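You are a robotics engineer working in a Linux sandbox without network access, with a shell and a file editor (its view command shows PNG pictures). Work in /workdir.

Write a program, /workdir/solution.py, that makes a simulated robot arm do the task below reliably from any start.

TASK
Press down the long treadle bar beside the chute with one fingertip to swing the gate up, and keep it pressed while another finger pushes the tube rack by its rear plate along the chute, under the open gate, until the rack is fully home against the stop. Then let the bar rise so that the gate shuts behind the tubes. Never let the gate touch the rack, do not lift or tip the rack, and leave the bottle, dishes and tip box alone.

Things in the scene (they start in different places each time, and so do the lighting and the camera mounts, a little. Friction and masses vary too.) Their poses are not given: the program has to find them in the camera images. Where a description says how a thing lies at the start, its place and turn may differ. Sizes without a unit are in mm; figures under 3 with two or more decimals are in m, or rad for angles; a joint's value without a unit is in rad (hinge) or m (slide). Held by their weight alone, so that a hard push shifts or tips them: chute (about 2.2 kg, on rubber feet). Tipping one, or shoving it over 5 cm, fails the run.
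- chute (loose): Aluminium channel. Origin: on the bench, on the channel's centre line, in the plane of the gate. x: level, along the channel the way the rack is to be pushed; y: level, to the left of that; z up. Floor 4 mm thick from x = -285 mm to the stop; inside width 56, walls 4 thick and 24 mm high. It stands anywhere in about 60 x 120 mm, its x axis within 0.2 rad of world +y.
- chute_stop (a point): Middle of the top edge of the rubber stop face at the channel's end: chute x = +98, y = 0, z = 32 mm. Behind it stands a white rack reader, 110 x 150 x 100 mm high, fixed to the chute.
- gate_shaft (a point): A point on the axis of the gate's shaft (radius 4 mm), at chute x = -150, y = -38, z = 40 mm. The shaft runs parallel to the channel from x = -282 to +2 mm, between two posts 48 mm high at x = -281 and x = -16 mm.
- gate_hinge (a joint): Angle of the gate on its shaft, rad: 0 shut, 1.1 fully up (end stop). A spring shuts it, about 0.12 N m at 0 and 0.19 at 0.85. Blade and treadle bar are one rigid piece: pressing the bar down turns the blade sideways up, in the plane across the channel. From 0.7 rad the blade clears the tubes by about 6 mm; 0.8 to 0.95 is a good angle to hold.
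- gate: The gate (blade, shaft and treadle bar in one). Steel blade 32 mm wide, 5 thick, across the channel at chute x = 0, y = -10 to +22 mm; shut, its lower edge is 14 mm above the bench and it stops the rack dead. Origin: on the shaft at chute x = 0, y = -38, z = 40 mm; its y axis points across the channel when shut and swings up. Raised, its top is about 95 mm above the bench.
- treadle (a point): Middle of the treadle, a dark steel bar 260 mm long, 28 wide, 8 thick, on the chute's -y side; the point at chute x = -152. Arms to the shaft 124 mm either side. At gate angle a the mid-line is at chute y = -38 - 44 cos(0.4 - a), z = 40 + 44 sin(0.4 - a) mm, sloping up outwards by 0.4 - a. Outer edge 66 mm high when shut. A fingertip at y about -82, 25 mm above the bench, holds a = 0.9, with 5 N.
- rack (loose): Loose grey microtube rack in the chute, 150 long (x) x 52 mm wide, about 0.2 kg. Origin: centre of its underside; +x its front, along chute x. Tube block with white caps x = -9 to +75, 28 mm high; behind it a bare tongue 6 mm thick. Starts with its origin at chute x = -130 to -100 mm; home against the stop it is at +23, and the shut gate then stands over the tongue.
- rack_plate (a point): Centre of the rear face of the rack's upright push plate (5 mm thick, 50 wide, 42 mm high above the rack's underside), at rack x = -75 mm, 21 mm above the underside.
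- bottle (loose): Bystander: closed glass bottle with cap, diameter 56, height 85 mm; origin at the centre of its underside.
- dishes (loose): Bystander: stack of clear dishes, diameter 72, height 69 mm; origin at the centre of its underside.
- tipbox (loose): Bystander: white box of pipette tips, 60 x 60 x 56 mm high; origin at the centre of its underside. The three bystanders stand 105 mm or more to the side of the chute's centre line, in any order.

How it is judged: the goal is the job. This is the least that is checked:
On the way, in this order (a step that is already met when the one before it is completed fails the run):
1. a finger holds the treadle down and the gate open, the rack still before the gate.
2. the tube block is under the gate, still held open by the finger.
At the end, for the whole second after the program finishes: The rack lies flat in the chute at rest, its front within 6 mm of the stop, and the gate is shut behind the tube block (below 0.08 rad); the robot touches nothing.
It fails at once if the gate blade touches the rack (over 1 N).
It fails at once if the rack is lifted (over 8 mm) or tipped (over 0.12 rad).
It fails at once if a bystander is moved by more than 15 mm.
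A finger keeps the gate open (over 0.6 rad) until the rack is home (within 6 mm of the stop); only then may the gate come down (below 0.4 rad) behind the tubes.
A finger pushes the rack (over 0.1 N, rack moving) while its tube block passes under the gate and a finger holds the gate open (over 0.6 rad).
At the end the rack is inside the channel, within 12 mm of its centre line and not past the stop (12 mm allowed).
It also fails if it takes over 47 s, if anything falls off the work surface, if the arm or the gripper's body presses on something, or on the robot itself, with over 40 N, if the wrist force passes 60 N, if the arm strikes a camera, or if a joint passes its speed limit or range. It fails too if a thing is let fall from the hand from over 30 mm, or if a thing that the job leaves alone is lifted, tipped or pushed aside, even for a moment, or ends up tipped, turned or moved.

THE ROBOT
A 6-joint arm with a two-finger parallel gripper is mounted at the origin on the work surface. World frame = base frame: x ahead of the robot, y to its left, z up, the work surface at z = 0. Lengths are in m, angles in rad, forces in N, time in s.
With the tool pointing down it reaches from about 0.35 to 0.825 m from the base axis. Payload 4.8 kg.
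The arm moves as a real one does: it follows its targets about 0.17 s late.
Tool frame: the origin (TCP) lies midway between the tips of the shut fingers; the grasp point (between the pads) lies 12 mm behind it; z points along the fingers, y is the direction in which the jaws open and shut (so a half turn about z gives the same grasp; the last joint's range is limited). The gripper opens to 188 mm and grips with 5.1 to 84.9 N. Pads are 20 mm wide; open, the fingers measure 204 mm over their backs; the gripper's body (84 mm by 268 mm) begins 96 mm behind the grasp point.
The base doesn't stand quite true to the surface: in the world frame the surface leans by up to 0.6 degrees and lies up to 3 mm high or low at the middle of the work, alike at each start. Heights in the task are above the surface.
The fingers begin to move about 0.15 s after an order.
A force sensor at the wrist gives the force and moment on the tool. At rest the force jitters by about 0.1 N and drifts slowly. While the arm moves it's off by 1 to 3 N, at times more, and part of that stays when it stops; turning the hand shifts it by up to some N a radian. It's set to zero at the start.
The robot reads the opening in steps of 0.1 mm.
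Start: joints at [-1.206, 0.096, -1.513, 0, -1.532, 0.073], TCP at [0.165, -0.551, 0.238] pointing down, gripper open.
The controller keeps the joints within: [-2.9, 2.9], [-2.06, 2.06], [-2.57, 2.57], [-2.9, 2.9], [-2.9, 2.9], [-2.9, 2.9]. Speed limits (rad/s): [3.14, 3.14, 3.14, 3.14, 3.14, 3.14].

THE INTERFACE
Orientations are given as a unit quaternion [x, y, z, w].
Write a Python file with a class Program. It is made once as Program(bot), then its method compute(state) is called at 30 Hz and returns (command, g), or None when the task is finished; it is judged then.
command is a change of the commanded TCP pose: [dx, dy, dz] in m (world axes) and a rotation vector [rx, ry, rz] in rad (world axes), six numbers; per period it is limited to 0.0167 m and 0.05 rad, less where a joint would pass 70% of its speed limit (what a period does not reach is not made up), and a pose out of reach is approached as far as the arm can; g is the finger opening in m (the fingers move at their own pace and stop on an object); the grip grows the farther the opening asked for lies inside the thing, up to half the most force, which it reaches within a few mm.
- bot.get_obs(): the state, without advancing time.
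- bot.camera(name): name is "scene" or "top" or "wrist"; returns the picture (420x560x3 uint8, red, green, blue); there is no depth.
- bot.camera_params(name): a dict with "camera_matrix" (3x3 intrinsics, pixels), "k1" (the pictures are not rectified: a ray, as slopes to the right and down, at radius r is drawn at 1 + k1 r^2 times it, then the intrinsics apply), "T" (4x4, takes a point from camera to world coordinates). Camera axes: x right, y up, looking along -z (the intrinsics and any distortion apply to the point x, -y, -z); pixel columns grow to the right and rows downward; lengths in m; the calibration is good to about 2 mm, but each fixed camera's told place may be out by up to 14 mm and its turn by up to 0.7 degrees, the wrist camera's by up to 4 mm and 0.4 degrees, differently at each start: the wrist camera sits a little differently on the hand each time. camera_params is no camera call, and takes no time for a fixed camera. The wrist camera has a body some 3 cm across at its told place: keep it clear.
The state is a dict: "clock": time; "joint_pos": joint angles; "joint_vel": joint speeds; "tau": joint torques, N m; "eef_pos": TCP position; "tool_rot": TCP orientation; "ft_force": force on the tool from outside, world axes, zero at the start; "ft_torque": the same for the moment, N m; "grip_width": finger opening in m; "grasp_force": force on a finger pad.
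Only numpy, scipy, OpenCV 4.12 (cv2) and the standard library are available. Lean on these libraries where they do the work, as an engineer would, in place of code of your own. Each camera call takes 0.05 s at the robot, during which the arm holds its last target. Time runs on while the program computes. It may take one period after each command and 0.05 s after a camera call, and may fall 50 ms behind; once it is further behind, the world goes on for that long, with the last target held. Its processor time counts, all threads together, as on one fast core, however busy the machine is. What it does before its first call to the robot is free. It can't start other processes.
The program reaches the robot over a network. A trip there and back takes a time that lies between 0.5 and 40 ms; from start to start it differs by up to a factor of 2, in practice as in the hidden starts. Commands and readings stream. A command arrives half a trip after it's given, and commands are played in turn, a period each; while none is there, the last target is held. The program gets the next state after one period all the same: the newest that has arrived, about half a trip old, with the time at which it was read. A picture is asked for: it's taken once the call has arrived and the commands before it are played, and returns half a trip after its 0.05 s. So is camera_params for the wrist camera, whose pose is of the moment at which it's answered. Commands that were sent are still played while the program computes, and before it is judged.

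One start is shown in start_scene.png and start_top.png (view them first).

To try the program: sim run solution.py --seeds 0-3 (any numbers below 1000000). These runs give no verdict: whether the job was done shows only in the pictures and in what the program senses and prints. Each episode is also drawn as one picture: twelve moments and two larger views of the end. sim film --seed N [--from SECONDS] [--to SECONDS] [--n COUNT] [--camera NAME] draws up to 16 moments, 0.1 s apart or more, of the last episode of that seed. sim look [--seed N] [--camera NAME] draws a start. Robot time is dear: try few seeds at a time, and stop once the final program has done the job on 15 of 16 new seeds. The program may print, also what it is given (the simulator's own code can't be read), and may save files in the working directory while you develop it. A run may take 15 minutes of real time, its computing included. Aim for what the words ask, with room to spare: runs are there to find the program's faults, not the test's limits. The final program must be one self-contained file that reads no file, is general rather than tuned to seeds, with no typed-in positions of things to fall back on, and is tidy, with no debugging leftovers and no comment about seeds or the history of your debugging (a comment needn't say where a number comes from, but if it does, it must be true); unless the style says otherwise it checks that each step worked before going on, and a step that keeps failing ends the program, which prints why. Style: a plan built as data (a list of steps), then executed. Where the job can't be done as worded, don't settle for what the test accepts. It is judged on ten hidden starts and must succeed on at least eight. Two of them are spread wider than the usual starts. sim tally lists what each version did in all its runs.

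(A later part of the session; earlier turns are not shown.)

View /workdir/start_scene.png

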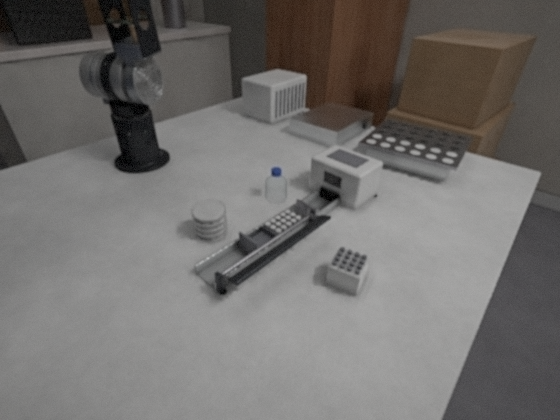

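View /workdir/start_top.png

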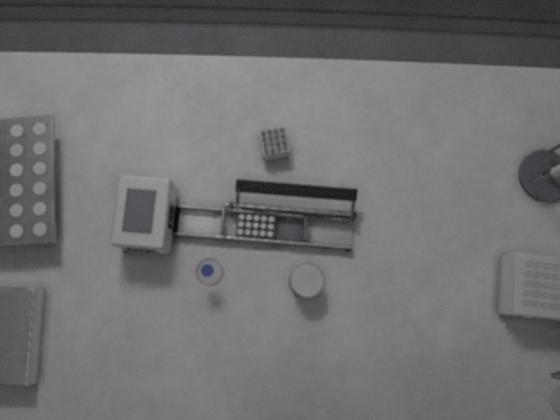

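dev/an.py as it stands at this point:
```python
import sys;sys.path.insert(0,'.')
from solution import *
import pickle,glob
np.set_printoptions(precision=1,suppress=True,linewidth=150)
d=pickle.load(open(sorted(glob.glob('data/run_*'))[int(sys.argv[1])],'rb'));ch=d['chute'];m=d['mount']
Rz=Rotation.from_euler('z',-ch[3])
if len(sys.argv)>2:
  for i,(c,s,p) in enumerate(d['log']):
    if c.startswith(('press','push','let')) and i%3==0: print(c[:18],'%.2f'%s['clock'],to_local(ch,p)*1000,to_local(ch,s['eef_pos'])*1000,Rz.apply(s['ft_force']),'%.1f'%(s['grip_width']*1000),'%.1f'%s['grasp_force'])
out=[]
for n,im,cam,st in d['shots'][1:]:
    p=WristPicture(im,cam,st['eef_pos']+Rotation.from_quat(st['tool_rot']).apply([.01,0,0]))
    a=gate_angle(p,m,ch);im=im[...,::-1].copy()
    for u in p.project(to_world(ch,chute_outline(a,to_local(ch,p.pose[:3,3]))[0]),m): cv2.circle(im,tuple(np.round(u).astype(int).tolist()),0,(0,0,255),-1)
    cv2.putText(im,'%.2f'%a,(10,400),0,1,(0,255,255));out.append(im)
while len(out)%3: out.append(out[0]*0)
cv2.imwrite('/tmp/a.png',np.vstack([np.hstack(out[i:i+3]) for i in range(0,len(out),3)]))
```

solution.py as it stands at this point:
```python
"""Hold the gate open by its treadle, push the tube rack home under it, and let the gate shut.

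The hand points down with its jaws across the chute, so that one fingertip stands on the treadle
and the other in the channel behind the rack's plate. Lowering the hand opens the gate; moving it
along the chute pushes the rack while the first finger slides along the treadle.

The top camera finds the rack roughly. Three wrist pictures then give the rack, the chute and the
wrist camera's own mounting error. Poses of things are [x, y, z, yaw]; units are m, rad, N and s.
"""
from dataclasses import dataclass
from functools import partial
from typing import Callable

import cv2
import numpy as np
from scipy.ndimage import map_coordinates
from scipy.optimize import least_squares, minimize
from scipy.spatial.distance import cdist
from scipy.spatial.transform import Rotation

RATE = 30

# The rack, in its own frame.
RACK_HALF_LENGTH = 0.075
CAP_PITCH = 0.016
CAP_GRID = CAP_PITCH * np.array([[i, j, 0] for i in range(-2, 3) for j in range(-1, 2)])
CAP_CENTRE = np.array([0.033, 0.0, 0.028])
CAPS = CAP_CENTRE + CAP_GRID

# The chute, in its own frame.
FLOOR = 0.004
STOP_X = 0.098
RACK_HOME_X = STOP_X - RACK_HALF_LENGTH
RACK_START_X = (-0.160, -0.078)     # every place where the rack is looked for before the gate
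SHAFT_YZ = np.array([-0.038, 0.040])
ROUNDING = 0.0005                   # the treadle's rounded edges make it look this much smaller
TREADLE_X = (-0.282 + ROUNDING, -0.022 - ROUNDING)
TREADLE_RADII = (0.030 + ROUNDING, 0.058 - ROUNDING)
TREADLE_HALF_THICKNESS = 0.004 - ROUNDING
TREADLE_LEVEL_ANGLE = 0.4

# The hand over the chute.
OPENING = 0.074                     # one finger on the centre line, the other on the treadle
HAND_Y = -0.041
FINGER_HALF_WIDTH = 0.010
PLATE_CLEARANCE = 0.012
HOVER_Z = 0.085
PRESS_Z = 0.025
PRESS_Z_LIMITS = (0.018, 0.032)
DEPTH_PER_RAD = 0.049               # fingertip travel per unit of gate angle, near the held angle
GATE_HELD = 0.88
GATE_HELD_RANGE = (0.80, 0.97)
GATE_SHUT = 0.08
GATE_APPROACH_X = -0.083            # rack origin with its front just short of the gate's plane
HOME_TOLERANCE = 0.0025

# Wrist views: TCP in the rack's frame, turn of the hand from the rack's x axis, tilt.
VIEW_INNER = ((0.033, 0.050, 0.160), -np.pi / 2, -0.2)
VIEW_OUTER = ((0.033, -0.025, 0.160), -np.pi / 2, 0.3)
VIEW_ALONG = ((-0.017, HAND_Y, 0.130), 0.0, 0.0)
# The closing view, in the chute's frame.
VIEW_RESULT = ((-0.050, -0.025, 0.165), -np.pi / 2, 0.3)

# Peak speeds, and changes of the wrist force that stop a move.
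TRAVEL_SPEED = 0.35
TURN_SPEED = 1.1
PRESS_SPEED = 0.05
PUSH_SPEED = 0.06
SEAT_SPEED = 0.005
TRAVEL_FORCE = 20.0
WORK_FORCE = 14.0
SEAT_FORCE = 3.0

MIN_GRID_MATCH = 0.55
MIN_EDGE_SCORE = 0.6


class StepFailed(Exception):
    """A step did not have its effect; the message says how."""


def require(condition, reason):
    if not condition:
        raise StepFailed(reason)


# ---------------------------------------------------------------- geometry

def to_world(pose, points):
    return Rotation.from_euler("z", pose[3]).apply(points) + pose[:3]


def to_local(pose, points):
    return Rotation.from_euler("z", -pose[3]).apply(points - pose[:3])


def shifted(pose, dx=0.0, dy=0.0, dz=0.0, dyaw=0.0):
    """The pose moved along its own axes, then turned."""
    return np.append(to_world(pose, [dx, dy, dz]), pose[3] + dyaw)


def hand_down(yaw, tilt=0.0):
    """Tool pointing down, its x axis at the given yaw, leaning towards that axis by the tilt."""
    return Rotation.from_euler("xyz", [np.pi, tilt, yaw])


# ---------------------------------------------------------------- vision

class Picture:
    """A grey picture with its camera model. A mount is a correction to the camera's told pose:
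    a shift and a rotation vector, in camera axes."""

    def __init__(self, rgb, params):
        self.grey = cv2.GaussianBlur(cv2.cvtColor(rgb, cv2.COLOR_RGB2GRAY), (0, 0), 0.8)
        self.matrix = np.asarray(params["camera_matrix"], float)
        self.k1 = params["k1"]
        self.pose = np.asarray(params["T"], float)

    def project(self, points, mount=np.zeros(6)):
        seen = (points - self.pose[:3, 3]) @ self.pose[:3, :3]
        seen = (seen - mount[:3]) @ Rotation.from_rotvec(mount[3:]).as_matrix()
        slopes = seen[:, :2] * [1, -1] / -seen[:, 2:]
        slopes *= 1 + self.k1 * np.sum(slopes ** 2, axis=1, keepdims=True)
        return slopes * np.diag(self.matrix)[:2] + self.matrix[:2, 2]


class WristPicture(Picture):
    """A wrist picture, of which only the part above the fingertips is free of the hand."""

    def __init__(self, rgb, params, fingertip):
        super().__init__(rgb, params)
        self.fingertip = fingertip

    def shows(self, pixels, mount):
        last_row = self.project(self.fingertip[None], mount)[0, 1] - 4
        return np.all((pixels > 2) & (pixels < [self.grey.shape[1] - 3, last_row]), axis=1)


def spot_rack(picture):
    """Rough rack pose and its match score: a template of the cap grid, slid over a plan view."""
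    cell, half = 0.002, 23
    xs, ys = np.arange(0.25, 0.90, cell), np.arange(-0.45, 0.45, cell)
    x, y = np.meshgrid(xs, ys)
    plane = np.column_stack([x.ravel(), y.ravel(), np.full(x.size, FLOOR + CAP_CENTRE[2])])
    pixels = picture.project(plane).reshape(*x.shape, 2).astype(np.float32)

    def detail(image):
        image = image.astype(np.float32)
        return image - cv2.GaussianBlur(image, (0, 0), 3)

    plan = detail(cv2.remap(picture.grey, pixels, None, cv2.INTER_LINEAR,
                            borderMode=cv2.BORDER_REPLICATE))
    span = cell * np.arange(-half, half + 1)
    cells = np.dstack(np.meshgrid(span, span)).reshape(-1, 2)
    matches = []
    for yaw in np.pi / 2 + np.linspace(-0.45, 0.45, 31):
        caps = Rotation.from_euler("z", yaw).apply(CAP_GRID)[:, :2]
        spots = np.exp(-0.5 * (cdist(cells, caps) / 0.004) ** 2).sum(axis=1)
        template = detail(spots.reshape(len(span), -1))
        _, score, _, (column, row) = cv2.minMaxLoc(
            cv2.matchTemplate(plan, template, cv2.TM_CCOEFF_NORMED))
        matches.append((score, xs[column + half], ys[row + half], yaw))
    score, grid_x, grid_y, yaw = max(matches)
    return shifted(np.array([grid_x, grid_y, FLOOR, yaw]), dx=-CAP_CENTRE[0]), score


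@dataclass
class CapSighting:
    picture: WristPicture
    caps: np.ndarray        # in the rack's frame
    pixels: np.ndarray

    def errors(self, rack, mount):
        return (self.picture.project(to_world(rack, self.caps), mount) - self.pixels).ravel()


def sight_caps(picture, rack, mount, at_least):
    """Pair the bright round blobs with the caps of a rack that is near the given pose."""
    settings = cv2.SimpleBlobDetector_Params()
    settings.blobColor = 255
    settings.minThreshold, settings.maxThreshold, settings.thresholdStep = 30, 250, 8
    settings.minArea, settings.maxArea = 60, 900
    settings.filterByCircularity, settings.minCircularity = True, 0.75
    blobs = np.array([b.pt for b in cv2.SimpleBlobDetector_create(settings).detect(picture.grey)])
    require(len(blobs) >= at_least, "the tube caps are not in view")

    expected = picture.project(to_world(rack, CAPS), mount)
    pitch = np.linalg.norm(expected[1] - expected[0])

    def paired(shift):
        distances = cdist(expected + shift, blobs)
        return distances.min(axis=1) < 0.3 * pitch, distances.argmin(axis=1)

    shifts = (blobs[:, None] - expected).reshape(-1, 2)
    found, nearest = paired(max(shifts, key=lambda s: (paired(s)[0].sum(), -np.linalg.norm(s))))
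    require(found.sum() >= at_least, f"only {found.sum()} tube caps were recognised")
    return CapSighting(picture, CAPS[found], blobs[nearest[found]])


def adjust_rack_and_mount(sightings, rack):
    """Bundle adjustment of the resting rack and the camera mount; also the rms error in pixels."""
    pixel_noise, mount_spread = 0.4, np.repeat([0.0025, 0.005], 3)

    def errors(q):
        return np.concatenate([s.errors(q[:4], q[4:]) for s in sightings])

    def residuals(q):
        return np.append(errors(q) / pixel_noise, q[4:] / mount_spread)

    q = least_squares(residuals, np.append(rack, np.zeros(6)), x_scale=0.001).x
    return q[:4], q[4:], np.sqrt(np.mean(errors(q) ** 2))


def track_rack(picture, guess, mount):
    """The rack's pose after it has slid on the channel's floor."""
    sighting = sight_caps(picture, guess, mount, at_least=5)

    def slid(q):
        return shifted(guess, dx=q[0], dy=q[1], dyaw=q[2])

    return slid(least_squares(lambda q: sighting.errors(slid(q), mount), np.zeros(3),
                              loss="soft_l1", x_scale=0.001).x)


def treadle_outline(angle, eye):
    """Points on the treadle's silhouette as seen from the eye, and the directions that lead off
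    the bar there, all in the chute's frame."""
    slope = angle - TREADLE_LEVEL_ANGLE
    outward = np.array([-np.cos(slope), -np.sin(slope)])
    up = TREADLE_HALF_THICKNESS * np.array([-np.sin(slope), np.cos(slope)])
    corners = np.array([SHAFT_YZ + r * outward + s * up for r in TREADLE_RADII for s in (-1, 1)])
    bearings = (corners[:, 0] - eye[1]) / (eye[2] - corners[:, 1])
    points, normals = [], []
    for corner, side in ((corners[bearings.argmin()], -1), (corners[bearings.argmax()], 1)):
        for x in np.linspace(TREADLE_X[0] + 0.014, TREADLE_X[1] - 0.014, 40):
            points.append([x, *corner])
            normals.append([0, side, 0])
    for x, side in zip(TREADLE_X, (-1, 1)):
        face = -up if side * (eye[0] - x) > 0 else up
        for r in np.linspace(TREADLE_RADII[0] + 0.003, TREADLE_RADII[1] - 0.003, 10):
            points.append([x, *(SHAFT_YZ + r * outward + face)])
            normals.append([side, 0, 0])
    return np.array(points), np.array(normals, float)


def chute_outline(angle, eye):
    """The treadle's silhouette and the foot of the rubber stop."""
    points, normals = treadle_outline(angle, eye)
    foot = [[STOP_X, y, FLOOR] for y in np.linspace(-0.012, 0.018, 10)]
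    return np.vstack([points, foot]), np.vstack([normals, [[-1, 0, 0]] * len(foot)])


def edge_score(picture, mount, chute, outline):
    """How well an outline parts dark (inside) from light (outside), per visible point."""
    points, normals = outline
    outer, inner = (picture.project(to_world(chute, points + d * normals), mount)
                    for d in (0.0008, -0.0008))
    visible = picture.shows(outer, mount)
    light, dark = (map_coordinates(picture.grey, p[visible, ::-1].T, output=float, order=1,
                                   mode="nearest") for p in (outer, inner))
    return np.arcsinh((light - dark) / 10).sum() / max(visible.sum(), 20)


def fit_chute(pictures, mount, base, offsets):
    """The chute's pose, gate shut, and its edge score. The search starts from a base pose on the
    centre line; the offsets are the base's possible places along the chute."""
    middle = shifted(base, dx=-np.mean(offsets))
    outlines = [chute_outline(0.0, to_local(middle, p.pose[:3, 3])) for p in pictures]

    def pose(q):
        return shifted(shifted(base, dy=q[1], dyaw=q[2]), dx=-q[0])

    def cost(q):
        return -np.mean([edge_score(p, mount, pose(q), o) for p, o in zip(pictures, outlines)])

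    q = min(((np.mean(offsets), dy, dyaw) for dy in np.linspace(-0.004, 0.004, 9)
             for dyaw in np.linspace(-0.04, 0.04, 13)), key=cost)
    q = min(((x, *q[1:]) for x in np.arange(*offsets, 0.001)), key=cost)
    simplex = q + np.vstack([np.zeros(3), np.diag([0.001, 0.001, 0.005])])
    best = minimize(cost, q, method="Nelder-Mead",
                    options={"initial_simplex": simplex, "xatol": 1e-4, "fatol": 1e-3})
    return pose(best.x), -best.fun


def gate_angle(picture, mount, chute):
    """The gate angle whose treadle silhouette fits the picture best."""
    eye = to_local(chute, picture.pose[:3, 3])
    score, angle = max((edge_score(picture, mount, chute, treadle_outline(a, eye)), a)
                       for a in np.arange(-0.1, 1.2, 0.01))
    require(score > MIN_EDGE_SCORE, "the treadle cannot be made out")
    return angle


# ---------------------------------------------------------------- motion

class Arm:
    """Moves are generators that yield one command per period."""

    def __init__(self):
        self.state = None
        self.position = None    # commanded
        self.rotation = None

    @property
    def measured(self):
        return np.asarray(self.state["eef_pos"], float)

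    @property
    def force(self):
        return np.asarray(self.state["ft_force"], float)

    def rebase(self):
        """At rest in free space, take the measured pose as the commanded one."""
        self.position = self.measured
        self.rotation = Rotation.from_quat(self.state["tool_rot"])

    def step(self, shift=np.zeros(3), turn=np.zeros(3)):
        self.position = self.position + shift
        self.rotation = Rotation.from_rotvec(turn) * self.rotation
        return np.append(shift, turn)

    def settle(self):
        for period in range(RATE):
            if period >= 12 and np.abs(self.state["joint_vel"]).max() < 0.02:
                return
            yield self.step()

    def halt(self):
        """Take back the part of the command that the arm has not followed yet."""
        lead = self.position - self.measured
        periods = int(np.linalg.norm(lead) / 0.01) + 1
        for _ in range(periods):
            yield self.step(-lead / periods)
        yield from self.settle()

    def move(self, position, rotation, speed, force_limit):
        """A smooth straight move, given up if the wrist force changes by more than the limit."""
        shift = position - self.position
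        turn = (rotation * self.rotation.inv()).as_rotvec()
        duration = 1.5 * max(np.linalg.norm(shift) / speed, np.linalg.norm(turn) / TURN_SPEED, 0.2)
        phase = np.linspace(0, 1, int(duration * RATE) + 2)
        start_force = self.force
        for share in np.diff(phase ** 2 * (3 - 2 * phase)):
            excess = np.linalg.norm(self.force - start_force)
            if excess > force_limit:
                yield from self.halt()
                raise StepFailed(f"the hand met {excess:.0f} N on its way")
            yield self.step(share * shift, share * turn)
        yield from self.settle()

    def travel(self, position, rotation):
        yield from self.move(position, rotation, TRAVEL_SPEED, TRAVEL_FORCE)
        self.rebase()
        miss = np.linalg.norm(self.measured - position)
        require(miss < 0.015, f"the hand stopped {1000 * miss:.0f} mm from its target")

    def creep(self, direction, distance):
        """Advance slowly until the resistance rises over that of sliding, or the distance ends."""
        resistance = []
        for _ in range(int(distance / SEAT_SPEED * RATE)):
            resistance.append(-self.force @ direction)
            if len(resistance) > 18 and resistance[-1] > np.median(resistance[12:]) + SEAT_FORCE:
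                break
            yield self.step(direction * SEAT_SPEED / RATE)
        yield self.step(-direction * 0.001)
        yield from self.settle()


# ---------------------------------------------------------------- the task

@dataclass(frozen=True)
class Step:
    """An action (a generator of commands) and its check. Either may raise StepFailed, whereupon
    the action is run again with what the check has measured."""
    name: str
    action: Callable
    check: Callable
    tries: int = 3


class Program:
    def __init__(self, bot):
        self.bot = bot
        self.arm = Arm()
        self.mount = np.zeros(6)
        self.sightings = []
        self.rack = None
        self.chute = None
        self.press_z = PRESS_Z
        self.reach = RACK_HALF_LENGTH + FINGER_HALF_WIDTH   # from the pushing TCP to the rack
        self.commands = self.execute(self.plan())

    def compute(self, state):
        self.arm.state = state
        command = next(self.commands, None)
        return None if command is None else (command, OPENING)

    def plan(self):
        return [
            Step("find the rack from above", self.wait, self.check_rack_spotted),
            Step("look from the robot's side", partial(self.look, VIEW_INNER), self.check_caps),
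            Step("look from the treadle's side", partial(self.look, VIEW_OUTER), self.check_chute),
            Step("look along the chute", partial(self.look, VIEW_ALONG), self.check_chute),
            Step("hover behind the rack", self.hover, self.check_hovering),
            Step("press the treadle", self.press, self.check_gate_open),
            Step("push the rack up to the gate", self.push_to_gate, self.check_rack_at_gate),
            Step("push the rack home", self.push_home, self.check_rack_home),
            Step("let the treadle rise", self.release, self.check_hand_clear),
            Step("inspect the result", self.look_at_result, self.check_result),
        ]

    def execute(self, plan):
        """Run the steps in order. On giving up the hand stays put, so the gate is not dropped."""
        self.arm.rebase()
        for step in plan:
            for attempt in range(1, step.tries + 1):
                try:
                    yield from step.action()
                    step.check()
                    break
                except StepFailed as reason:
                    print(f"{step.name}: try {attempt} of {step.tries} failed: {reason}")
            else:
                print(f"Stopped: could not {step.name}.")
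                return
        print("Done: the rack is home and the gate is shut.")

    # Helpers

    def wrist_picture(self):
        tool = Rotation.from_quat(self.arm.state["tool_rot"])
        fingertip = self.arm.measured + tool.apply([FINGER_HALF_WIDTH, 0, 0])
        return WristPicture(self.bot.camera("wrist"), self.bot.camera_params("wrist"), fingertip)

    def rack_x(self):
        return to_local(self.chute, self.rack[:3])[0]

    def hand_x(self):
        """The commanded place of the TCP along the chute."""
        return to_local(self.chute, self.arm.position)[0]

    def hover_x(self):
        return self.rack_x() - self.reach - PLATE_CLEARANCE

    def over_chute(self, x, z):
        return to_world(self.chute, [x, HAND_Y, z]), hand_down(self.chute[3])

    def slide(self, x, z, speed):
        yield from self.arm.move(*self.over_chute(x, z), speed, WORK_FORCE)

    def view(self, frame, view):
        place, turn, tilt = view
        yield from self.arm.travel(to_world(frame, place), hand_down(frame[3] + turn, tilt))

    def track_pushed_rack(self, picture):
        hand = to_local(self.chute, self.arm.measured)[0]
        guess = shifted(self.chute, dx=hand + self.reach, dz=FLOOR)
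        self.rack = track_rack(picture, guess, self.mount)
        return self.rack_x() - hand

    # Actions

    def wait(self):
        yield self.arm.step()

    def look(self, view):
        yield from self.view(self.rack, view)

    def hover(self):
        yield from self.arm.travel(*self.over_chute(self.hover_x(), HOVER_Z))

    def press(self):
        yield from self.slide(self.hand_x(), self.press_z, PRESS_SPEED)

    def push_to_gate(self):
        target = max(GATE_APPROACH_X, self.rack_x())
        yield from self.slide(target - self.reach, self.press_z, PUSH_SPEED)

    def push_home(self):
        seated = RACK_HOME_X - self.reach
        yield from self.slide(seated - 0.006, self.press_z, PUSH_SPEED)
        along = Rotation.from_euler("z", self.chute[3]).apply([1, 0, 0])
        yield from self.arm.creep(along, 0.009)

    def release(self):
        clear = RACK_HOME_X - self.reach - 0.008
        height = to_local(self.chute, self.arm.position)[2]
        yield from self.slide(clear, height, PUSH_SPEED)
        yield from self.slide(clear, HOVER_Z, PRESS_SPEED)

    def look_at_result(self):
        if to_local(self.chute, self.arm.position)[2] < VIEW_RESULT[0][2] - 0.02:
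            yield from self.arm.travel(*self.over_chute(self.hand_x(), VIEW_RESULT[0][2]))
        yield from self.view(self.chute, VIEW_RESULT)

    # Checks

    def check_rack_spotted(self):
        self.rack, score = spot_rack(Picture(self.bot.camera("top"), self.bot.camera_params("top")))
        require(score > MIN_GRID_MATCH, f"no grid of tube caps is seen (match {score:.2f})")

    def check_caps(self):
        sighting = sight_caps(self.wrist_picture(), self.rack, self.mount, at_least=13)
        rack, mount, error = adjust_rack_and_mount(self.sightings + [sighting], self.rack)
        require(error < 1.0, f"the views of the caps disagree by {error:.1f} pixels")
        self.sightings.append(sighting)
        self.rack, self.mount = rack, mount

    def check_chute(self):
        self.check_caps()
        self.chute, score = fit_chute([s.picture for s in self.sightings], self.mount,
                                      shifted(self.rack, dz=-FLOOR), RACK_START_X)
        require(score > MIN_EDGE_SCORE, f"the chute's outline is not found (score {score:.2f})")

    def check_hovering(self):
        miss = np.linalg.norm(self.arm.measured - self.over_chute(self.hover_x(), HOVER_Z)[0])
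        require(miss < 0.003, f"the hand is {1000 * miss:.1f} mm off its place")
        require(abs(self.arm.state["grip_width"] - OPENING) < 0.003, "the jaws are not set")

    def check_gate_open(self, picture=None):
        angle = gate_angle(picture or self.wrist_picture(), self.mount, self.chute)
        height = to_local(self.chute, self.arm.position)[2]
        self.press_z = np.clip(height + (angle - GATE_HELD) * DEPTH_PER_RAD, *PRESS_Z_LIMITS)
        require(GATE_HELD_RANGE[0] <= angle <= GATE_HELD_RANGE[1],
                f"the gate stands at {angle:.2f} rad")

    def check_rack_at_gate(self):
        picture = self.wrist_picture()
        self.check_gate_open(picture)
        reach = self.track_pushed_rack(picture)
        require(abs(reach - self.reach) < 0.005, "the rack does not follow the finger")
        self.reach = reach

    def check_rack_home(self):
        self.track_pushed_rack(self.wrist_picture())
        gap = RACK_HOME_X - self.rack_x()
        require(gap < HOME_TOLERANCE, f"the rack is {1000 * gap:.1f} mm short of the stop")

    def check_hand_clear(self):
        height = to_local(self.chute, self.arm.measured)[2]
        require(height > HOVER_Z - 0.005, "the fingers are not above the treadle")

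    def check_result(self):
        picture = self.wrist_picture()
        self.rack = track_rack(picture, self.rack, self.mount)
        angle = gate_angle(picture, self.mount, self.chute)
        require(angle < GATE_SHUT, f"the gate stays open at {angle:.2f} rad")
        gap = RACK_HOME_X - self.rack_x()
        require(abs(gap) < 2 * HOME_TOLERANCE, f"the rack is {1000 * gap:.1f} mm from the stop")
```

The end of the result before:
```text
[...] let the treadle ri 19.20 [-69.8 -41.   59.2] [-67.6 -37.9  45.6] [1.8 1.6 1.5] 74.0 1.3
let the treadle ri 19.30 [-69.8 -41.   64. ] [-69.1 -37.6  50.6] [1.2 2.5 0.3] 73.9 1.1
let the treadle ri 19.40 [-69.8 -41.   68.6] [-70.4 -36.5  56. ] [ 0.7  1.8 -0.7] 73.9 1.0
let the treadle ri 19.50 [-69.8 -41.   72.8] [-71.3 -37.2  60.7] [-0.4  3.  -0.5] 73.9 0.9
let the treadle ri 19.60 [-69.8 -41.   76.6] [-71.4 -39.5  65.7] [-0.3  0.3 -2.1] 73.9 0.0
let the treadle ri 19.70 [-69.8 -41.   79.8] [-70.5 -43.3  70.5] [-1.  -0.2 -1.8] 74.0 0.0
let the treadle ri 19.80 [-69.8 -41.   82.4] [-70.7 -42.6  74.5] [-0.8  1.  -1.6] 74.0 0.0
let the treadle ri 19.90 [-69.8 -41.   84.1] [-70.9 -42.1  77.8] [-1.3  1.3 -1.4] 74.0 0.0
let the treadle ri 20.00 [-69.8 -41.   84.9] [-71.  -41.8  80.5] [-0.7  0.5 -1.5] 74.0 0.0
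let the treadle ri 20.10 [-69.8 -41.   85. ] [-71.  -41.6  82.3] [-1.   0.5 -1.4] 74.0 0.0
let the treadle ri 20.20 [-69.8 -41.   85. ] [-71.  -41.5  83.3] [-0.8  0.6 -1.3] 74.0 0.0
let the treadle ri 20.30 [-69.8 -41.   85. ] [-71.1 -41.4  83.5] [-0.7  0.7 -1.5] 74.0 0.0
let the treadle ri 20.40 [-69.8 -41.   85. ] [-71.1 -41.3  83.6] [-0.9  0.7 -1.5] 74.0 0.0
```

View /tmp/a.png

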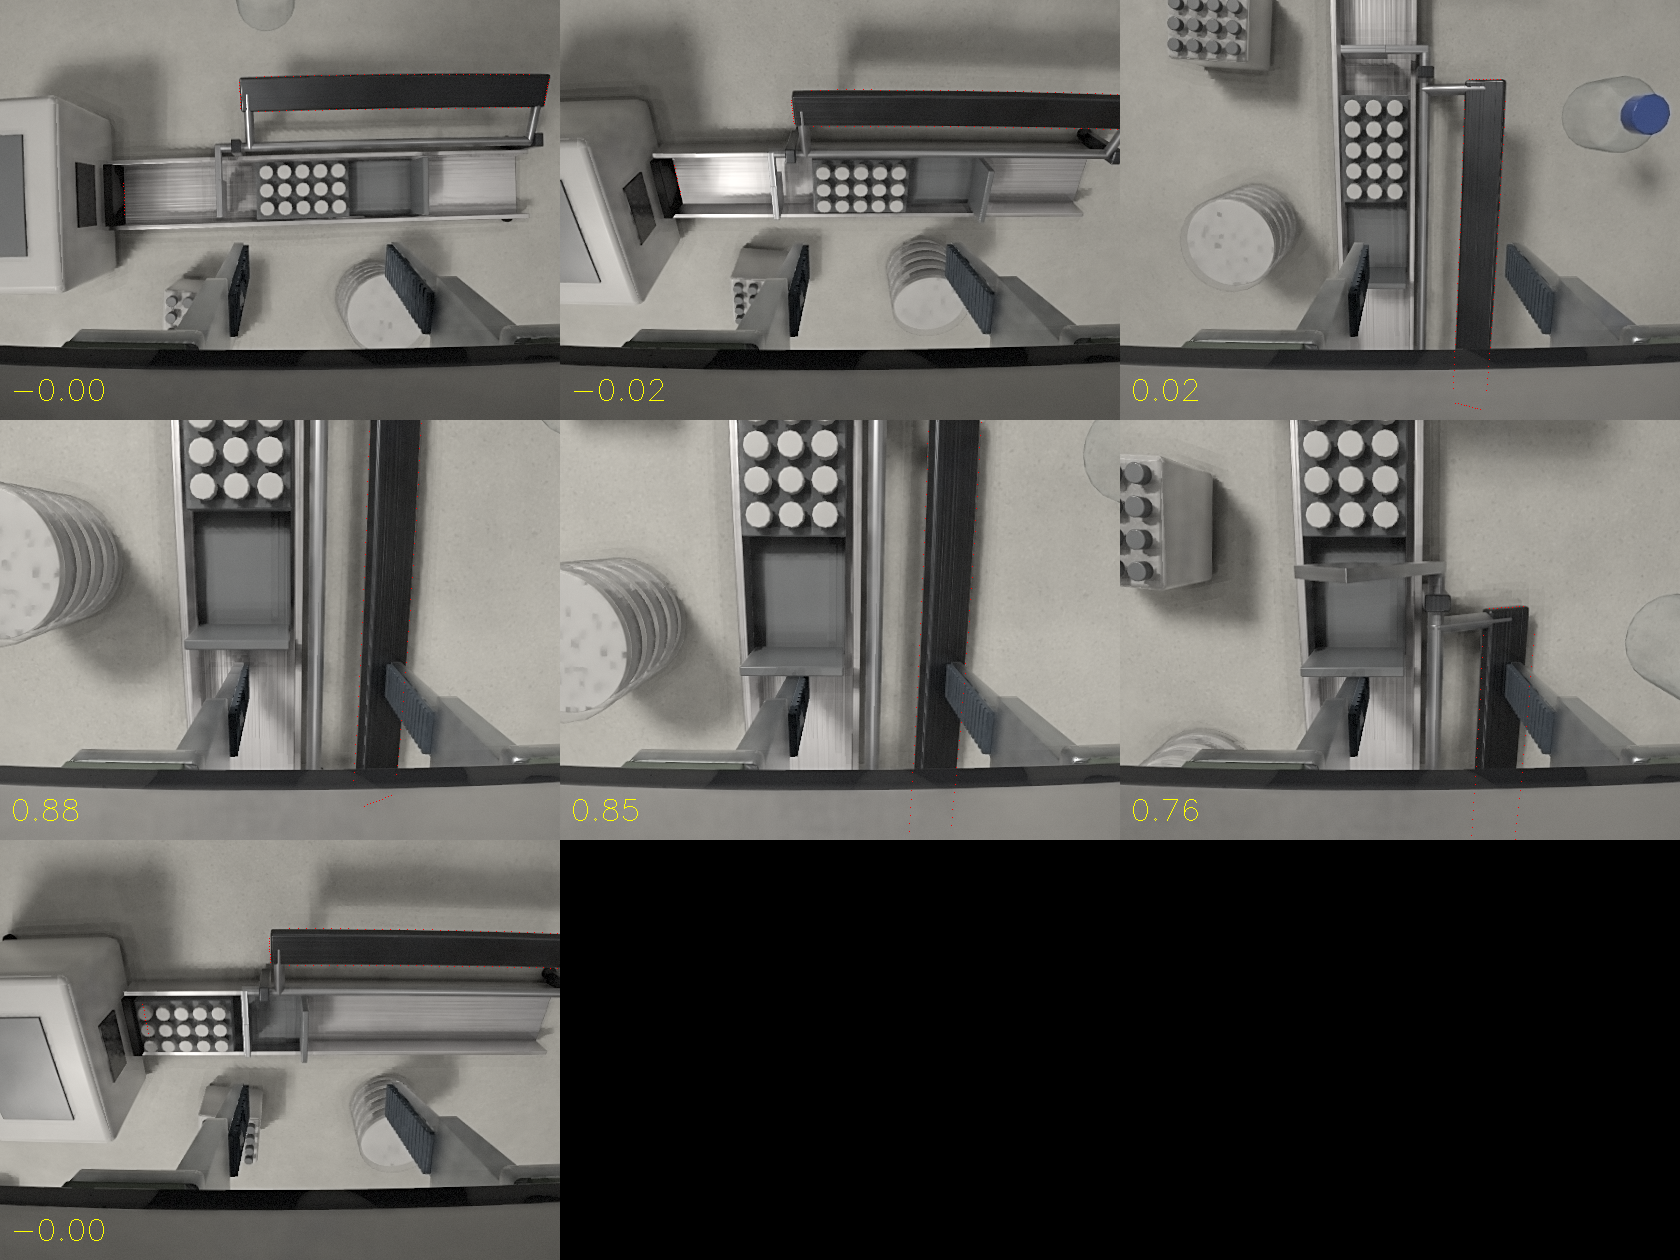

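```bash
cd /workdir; cat > dev/an2.py <<'E'
import sys;sys.path.insert(0,'.')
from solution import *
import pickle,glob
np.set_printoptions(precision=2,suppress=True,linewidth=150)
d=pickle.load(open(sorted(glob.glob('data/run_*'))[int(sys.argv[1])],'rb'));ch=d['chute'];m=d['mount']
n,im,cam,st=d['shots'][-2]
p=WristPicture(im,cam,st['eef_pos']+Rotation.from_quat(st['tool_rot']).apply([.01,0,0]))
eye=to_local(ch,p.pose[:3,3]);print(eye*1000)
for s in d['shots'][1:]:
    T=np.eye(4);T[:3,:3]=Rotation.from_quat(s[3]['tool_rot']).as_matrix();T[:3,3]=s[3]['eef_pos'];M=np.linalg.inv(T)@s[2]['T']
    print(M[:3,3]*1000,Rotation.from_matrix(M[:3,:3]).as_euler('xyz')*1000,(Rotation.from_quat(s[3]['tool_rot'])*hand_down(ch[3]).inv()).as_rotvec()*1000)
print([(round(a,2),round(edge_score(p,m,ch,treadle_outline(a,eye)),2)) for a in np.arange(.7,1,.02).tolist()])
k=5;big=cv2.resize(im[...,::-1],None,fx=k,fy=k,interpolation=cv2.INTER_CUBIC)
def dots(P,c):
    for u in p.project(to_world(ch,P),m): cv2.circle(big,tuple(np.round((u+.5)*k-.5).astype(int).tolist()),2,c,-1)
for a,c in ((.76,(0,0,255)),(.88,(0,255,0))):
    dots(treadle_outline(a,eye)[0],c)
    for y,z in((.06,.004),(.06,-.026),(.06,0)):
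        dots(np.array([[x,-.038+y*np.cos(a)-z*np.sin(a),.04+y*np.sin(a)+z*np.cos(a)] for x in (-.0025,.0025)]),c)
dots(np.array([[x,-.038,.04] for x in np.arange(-.1,0,.005)]),(255,0,0))
for y in(.028,.032,-.028):dots(np.array([[x,y,.024] for x in np.arange(-.1,0.06,.005)]),(255,0,0))
cv2.imwrite('/tmp/a.png',big[60*k:300*k,150*k:450*k])
E
python3 dev/an2.py -1
```

View /tmp/a.png

```text
[ 10.36 -25.45 223.45]
[  72.05  -15.64 -201.44] [2916.77    1.49 1571.71] [  123.81  -194.42 -1590.14]
[  71.79  -15.64 -201.35] [2915.32    1.46 1571.49] [ -185.28   270.64 -1559.17]
[  71.63  -15.65 -201.5 ] [2916.75    1.94 1572.23] [-4.17  1.35  5.43]
[  71.92  -15.64 -201.4 ] [2916.52    1.54 1571.07] [-0.64  5.75  1.27]
[  71.96  -15.53 -201.57] [2916.53    1.6  1571.73] [-0.97  2.06  3.42]
[  71.94  -15.58 -201.42] [2916.54    1.6  1571.68] [-2.13  2.07  3.88]
[  72.11  -15.33 -201.18] [2916.08    1.52 1572.09] [ -187.87   272.52 -1557.78]
[(0.7, np.float64(1.37)), (0.72, np.float64(1.54)), (0.74, np.float64(1.69)), (0.76, np.float64(1.77)), (0.78, np.float64(1.72)), (0.8, np.float64(1.57)), (0.82, np.float64(1.52)), (0.84, np.float64(1.53)), (0.86, np.float64(1.45)), (0.88, np.float64(1.25)), (0.9, np.float64(0.95)), (0.92, np.float64(0.7)), (0.94, np.float64(0.61)), (0.96, np.float64(0.54)), (0.98, np.float64(0.39)), (1.0, np.float64(0.36))]
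```

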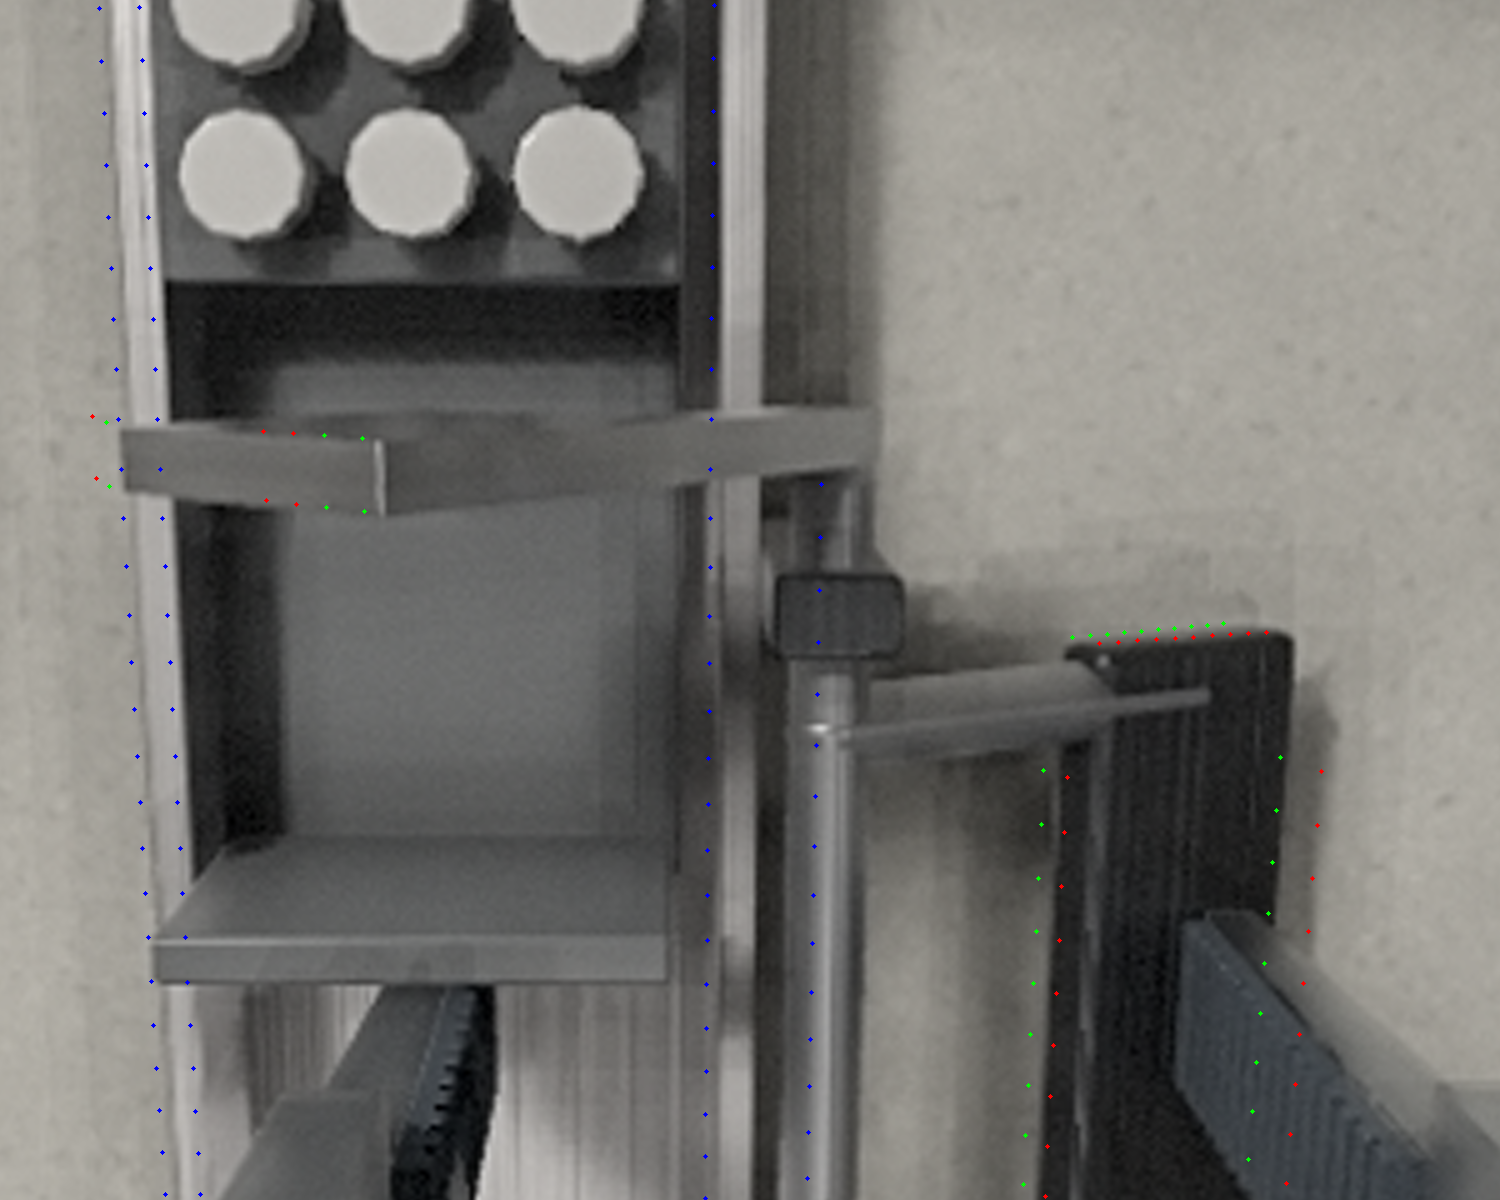

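```bash
cd /workdir; python3 - <<'E'
s=open('solution.py').read()
def rep(a,b):
    global s
    assert s.count(a)==1,a
    s=s.replace(a,b)
rep('''    """The gate angle whose treadle silhouette fits the picture best."""
    eye = to_local(chute, picture.pose[:3, 3])
    score, angle = max((edge_score(picture, mount, chute, treadle_outline(a, eye)), a)
                       for a in np.arange(-0.1, 1.2, 0.01))
    require(score > MIN_EDGE_SCORE, "the treadle cannot be made out")
    return angle
''','''    """The gate angle: roughly from the treadle's whole silhouette, then from its outer edge,
    which moves most with the angle."""
    eye = to_local(chute, picture.pose[:3, 3])

    def whole(angle):
        return edge_score(picture, mount, chute, treadle_outline(angle, eye))

    def outer_edge(angle):
        points, normals = treadle_outline(angle, eye)
        outer = normals[:, 1] < 0
        return edge_score(picture, mount, chute, (points[outer], normals[outer]))

    rough = max(np.arange(-0.1, 1.2, 0.02), key=whole)
    require(whole(rough) > MIN_EDGE_SCORE, "the treadle cannot be made out")
    return max(rough + np.linspace(-0.14, 0.14, 29), key=outer_edge)
''')
rep('''        self.rotation = None

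''','''        self.rotation = None
        self.tare = None

''')
rep('''        return np.asarray(self.state["ft_force"], float)

    def rebase(self):
        """At rest in free space, take the measured pose as the commanded one."""
''','''        return self.state["ft_force"] - self.tare

    def rebase(self):
        """At rest in free space: take the measured pose as the commanded one, the force as zero."""
        self.tare = np.asarray(self.state["ft_force"], float)
''')
rep('''given up if the wrist force changes by more than the limit."""''','''given up if the wrist force passes the limit."""''')
rep('''        start_force = self.force
''','')
rep('''            excess = np.linalg.norm(self.force - start_force)
            if excess > force_limit:
                yield from self.halt()
                raise StepFailed(f"the hand met {excess:.0f} N on its way")
''','''            load = np.linalg.norm(self.force)
            if load > force_limit:
                yield from self.halt()
                raise StepFailed(f"the hand met {load:.0f} N on its way")
''')
rep('''        self.rebase()
        miss = np.linalg.norm(self.measured - position)
        require(miss < 0.015, f"the hand stopped {1000 * miss:.0f} mm from its target")
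''','''        self.rebase()
''')
a=s.index('    def creep(');b=s.index('# ---------------------------------------------------------------- the task')
s=s[:a]+'''    def creep(self, direction, limit):
        """Advance slowly until the resistance rises over that of sliding, or the hand passes the
        limit point; then ease off a little."""
        resistance = []
        for _ in range(4 * RATE):
            resistance.append(-self.force @ direction)
            sliding = np.median(resistance[RATE // 3:]) if len(resistance) > RATE // 2 else np.inf
            if (resistance[-1] > min(sliding + SEAT_FORCE, WORK_FORCE)
                    or (self.measured - limit) @ direction > 0):
                break
            yield self.step(direction * SEAT_SPEED / RATE)
        yield self.step(-direction * 0.001)
        yield from self.settle()


'''+s[b:]
rep('''# Peak speeds, and changes of the wrist force that stop a move.''','''# Peak speeds, and the wrist forces that stop a move.''')
rep('WORK_FORCE = 14.0','WORK_FORCE = 18.0')
rep('''PLATE_CLEARANCE = 0.012
''','''PLATE_CLEARANCE = 0.012
BACK_OFF = 0.016                    # the arm gives several mm before the finger slides back
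''')
rep('''        self.rack = None
''','''        self.retries = 0
        self.rack = None
''')
rep('''            Step("let the treadle rise", self.release, self.check_hand_clear),
''','''            Step("draw back from the plate", self.draw_back, self.check_off_plate),
            Step("let the treadle rise", self.release, self.check_hand_clear),
''')
rep('''            for attempt in range(1, step.tries + 1):
''','''            for self.retries in range(step.tries):
''')
rep('try {attempt} of','try {self.retries + 1} of')
rep('''        place, turn, tilt = view
        yield from self.arm.travel(to_world(frame, place), hand_down(frame[3] + turn, tilt))
''','''        """Go to a view; a retry looks from a little higher, where the reflections differ."""
        place, turn, tilt = view
        position = to_world(frame, place) + [0, 0, 0.02 * self.retries]
        yield from self.arm.travel(position, hand_down(frame[3] + turn, tilt))
''')
a=s.index('    def push_home(');b=s.index('    def look_at_result')
s=s[:a]+'''    def push_home(self):
        seated = RACK_HOME_X - self.reach
        if self.hand_x() < seated - 0.007:
            yield from self.slide(seated - 0.006, self.press_z, PUSH_SPEED)
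        along = Rotation.from_euler("z", self.chute[3]).apply([1, 0, 0])
        yield from self.arm.creep(along, self.over_chute(seated + 0.003, self.press_z)[0])

    def draw_back(self):
        yield from self.slide(self.hand_x() - BACK_OFF, self.press_z, PUSH_SPEED)

    def release(self):
        yield from self.slide(self.hand_x(), HOVER_Z, PRESS_SPEED)

'''+s[b:]
rep('''    def check_hand_clear(self):''','''    def check_off_plate(self):
        gap = self.rack_x() - self.reach - to_local(self.chute, self.arm.measured)[0]
        require(gap > 0.003, "the finger is still at the plate")

    def check_hand_clear(self):''')
rep('''        sighting = sight_caps(self.wrist_picture(), self.rack, self.mount, at_least=13)
''','''        # Until the rack is known to within a row, a part of the grid would be ambiguous.
        at_least = 8 if self.sightings else 13
        sighting = sight_caps(self.wrist_picture(), self.rack, self.mount, at_least)
''')
open('solution.py','w').write(s)
E
sed -i "s/('press','push','let')/('press','push','let','draw')/" dev/an.py
cat > dev/sum.py <<'E'
import sys;sys.path.insert(0,'.')
from solution import *
import pickle,glob
np.set_printoptions(precision=1,suppress=True,linewidth=170)
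rows=[]
for f in sorted(glob.glob('data/run_*'))[int(sys.argv[1]):]:
    d=pickle.load(open(f,'rb'));ch=d['chute'];m=d['mount'];A=[];S=[]
    for n,im,cam,st in d['shots'][4:]:
        p=WristPicture(im,cam,st['eef_pos']+Rotation.from_quat(st['tool_rot']).apply([.01,0,0]))
        a=gate_angle(p,m,ch);A.append('%.2f(%.1f)'%(a,max(edge_score(p,m,ch,treadle_outline(x,to_local(ch,p.pose[:3,3]))) for x in np.arange(-.1,1.2,.02))))
    L=[(to_local(ch,s['eef_pos'])*1000,Rotation.from_euler('z',-ch[3]).apply(s['ft_force'])) for c,s,p in d['log'] if c.startswith('push')]
    P=np.array([l[0] for l in L]);F=np.array([l[1] for l in L])
    print(A,'y',P[:,1].min().round(1),P[:,1].max().round(1),'z',P[:,2].min().round(1),P[:,2].max().round(1),'Fx med/min',np.median(F[:,0]).round(1),F[:,0].min().round(1),'Fz',F[:,2].min().round(1))
    rows.append(np.hstack([d['shots'][-2][1][40:280,180:460],d['shots'][-1][1][40:280,90:370]])[...,::-1])
while len(rows)%3: rows.append(rows[0]*0)
cv2.imwrite('/tmp/a.png',np.vstack([np.hstack(rows[i:i+3]) for i in range(0,len(rows),3)]))
E
python3 dev/sum.py 0; cat solution.py dev/tail.py > dev/rec.py; sim run dev/rec.py --seeds 4-6
```

```text
['0.89(2.1)', '0.86(2.0)', '0.86(1.8)', '-0.01(2.2)'] y -44.2 -39.2 z 22.2 23.8 Fx med/min -5.6 -9.8 Fz 0.8
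seed 4: ran (25.32 s, 0.38 s of it while the program computed)
  peaks (forces smoothed over 0.04 s; joint_speed as a share of its limit): {'wrist_N': 8.25, 'joint_speed': 0.45}
  printed:
        spot_rack (array([ 0.5281, -0.0185,  0.004 ,  1.3908]), 0.8541346788406372)
    0.0 find the rack from above F [-0.1855  0.6165 -0.6743]
        adjust_rack_and_mount (array([ 0.539 , -0.0221,  0.0029,  1.4145]), array([ 0.    , -0.    ,  0.    , -0.0514,  0.109 ,  0.0023]), np.float64(0.06))
    3.4 look from the robot's side F [0. 0. 0.]
        adjust_rack_and_mount (array([ 0.539 , -0.023 ,  0.0061,  1.4106]), array([ 0.1493,  0.4542,  3.2801, -0.5773, -1.4533, -3.1171]), np.float64(0.09))
        fit_chute (array([0.5564, 0.0874, 0.0021, 1.4132]), np.float64(1.4115738222479157))
    4.7 look from the treadle's side F [0. 0. 0.] hand [-78.8853 -26.6557 160.7686] rack [-111.7751   -0.0597    4.    ] reach 85.0 pz 25.0
        adjust_rack_and_mount (array([ 0.537 , -0.0204,  0.0066,  1.4085]), array([-1.4357, -1.4538,  3.5685, -1.5495,  0.6571, -5.1143]), np.float64(0.09))
        fit_chute (array([0.5546, 0.0902, 0.0026, 1.4111]), np.float64(1.6808052788739143))
    7.5 look along the chute F [0. 0. 0.] hand [-129.4997  -42.2903  133.5459] rack [-111.9963   -0.2026    4.    ] reach 85.0 pz 25.0
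    8.5 hover behind the rack F [0. 0. 0.] hand [-209.2553  -40.8124   86.4118] rack [-111.9963   -0.2026    4.    ] reach 85.0 pz 25.0
        gate_angle 0.9
    10.7 press the treadle F [-0.8095 -1.0364  4.8194] hand [-209.8727  -39.1879   23.4942] rack [-111.9963   -0.2026    4.    ] reach 85.0 pz 26.0
        gate_angle 0.85
    12.2 push the rack up to the gate F [ 2.1782 -5.1225  2.8875] hand [-168.5882  -41.1045   24.4819] rack [-83.6039   1.91     4.    ] reach 85.0 pz 24.5
    17.4 push the rack home F [ 1.354  -8.1802  3.7968] hand [-61.5068 -41.0594  23.1179] rack [23.0575  0.553   4.    ] reach 85.0 pz 24.5
    18.3 draw back from the plate F [2.4755 2.4835 3.26  ] hand [-74.2112 -40.7063  22.8929] rack [23.0575  0.553   4.    ] reach 85.0 pz 24.5
    20.5 let the treadle rise F [ 0.3863 -0.5728  0.0423] hand [-76.7583 -41.0834  83.5688] rack [23.0575  0.553   4.    ] reach 85.0 pz 24.5
        gate_angle 0.0
    23.9 inspect the result F [0. 0. 0.] hand [-49.544  -25.3147 166.3507] rack [22.0722  0.1207  4.    ] reach 85.0 pz 24.5
    Done: the rack is home and the gate is shut.
    /workdir/data/run_1799214737537004745.pkl
seed 5: ran (25.79 s, 0.38 s of it while the program computed)
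  peaks (forces smoothed over 0.04 s; joint_speed as a share of its limit): {'wrist_N': 8.14, 'joint_speed': 0.46}
  printed:
        spot_rack (array([0.433 , 0.0431, 0.004 , 1.4808]), 0.8831773400306702)
    0.0 find the rack from above F [-0.172  -0.0098 -0.3419]
        adjust_rack_and_mount (array([0.4364, 0.039 , 0.0036, 1.4896]), array([ 0.    , -0.    , -0.    , -0.0279, -0.1418, -0.0024]), np.float64(0.05))
    3.5 look from the robot's side F [0. 0. 0.]
        adjust_rack_and_mount (array([0.4349, 0.0391, 0.0055, 1.4889]), array([ 0.0358, -0.9001,  2.1706, -1.6124, -0.2484, -0.53  ]), np.float64(0.07))
        fit_chute (array([0.4451, 0.1664, 0.0015, 1.4901]), np.float64(2.46661392586844))
    4.8 look from the treadle's side F [0. 0. 0.] hand [-95.2235 -28.5319 162.1767] rack [-127.7335   -0.1764    4.    ] reach 85.0 pz 25.0
        adjust_rack_and_mount (array([0.4324, 0.0424, 0.0061, 1.4872]), array([-2.136 , -3.196 ,  2.4766, -2.83  ,  2.5175, -1.8289]), np.float64(0.07))
        fit_chute (array([0.443 , 0.1701, 0.0021, 1.4874]), np.float64(2.643882412805874))
    7.5 look along the chute F [0. 0. 0.] hand [-146.918   -42.7249  133.6787] rack [-128.1396   -0.0544    4.    ] reach 85.0 pz 25.0
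    8.5 hover behind the rack F [0. 0. 0.] hand [-225.2031  -40.3699   86.1804] rack [-128.1396   -0.0544    4.    ] reach 85.0 pz 25.0
        gate_angle 0.87
    10.8 press the treadle F [-0.7606  0.931   4.554 ] hand [-225.8077  -40.0961   23.372 ] rack [-128.1396   -0.0544    4.    ] reach 85.0 pz 24.5
        gate_angle 0.9
    12.7 push the rack up to the gate F [ 1.8641 -5.8452  3.879 ] hand [-169.1371  -39.99     21.9323] rack [-83.767    1.8696   4.    ] reach 85.4 pz 25.5
    17.9 push the rack home F [ 1.6577 -8.2878  2.7598] hand [-61.7926 -41.3377  24.1678] rack [23.4013  0.0855  4.    ] reach 85.4 pz 25.5
    18.8 draw back from the plate F [1.6153 3.6817 3.7317] hand [-74.5359 -41.5132  24.1608] rack [23.4013  0.0855  4.    ] reach 85.4 pz 25.5
    21.0 let the treadle rise F [-0.1916 -0.2522  0.1503] hand [-77.0316 -41.4992  83.626 ] rack [23.4013  0.0855  4.    ] reach 85.4 pz 25.5
        gate_angle -0.01
    24.3 inspect the result F [0. 0. 0.] hand [-49.5562 -25.2427 166.1766] rack [22.4006 -0.3906  4.    ] reach 85.4 pz 25.5
    Done: the rack is home and the gate is shut.
    /workdir/data/run_1799214737180634534.pkl
seed 6: ran (25.27 s, 0.38 s of it while the program computed)
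  peaks (forces smoothed over 0.04 s; joint_speed as a share of its limit): {'wrist_N': 8.09, 'joint_speed': 0.44}
  printed:
        spot_rack (array([0.523 , 0.029 , 0.004 , 1.5408]), 0.8122468590736389)
    0.0 find the rack from above F [-0.0479  0.0563  0.1663]
        adjust_rack_and_mount (array([0.5259, 0.0309, 0.0084, 1.5295]), array([ 0.    ,  0.    , -0.    , -0.0269,  0.0671,  0.0014]), np.float64(0.06))
    3.5 look from the robot's side F [0. 0. 0.]
        adjust_rack_and_mount (array([0.526 , 0.0306, 0.0068, 1.5275]), array([ 0.0316,  0.1589, -1.3885,  0.1984, -0.3926, -1.8446]), np.float64(0.08))
        fit_chute (array([0.53  , 0.1308, 0.0028, 1.5307]), np.float64(1.9250873117190253))
    4.8 look from the treadle's side F [0. 0. 0.] hand [-67.9478 -26.6897 165.5847] rack [-100.3224   -0.0547    4.    ] reach 85.0 pz 25.0
        adjust_rack_and_mount (array([0.5264, 0.0334, 0.0067, 1.5274]), array([-2.013 ,  0.3078, -1.4166,  0.4857,  1.7741, -1.7447]), np.float64(0.08))
        fit_chute (array([0.5303, 0.1338, 0.0027, 1.5305]), np.float64(2.075932903792747))
    7.6 look along the chute F [0. 0. 0.] hand [-118.6907  -39.6558  134.21  ] rack [-100.4763   -0.101     4.    ] reach 85.0 pz 25.0
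    8.7 hover behind the rack F [0. 0. 0.] hand [-197.6558  -41.0339   86.2189] rack [-100.4763   -0.101     4.    ] reach 85.0 pz 25.0
        gate_angle 0.88
    10.9 press the treadle F [-0.9666  0.5127  4.661 ] hand [-198.4064  -39.0053   23.6565] rack [-100.4763   -0.101     4.    ] reach 85.0 pz 25.0
        gate_angle 0.85
    12.2 push the rack up to the gate F [ 3.3414 -4.0964  2.1784] hand [-168.6041  -41.4848   23.6749] rack [-83.4722   1.2875   4.    ] reach 85.1 pz 23.5
    17.3 push the rack home F [ 1.2973 -7.3639  3.7987] hand [-61.6638 -40.9858  22.312 ] rack [22.9879  0.3197  4.    ] reach 85.1 pz 23.5
    18.2 draw back from the plate F [1.9318 3.0363 3.2488] hand [-74.9624 -40.7636  22.1326] rack [22.9879  0.3197  4.    ] reach 85.1 pz 23.5
    20.4 let the treadle rise F [ 0.0773  0.2572 -0.1243] hand [-77.1644 -40.8412  83.7512] rack [22.9879  0.3197  4.    ] reach 85.1 pz 23.5
        gate_angle -0.01
    23.8 inspect the result F [0. 0. 0.] hand [-49.5404 -25.3591 166.4156] rack [22.3075  0.0717  4.    ] reach 85.1 pz 23.5
    Done: the rack is home and the gate is shut.
    /workdir/data/run_1799214736864857564.pkl
seed 4 drawn, picture: /workdir/pics/film_6_4.png
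seed 5 drawn, picture: /workdir/pics/film_6_5.png
seed 6 drawn, picture: /workdir/pics/film_6_6.png
3 run
```

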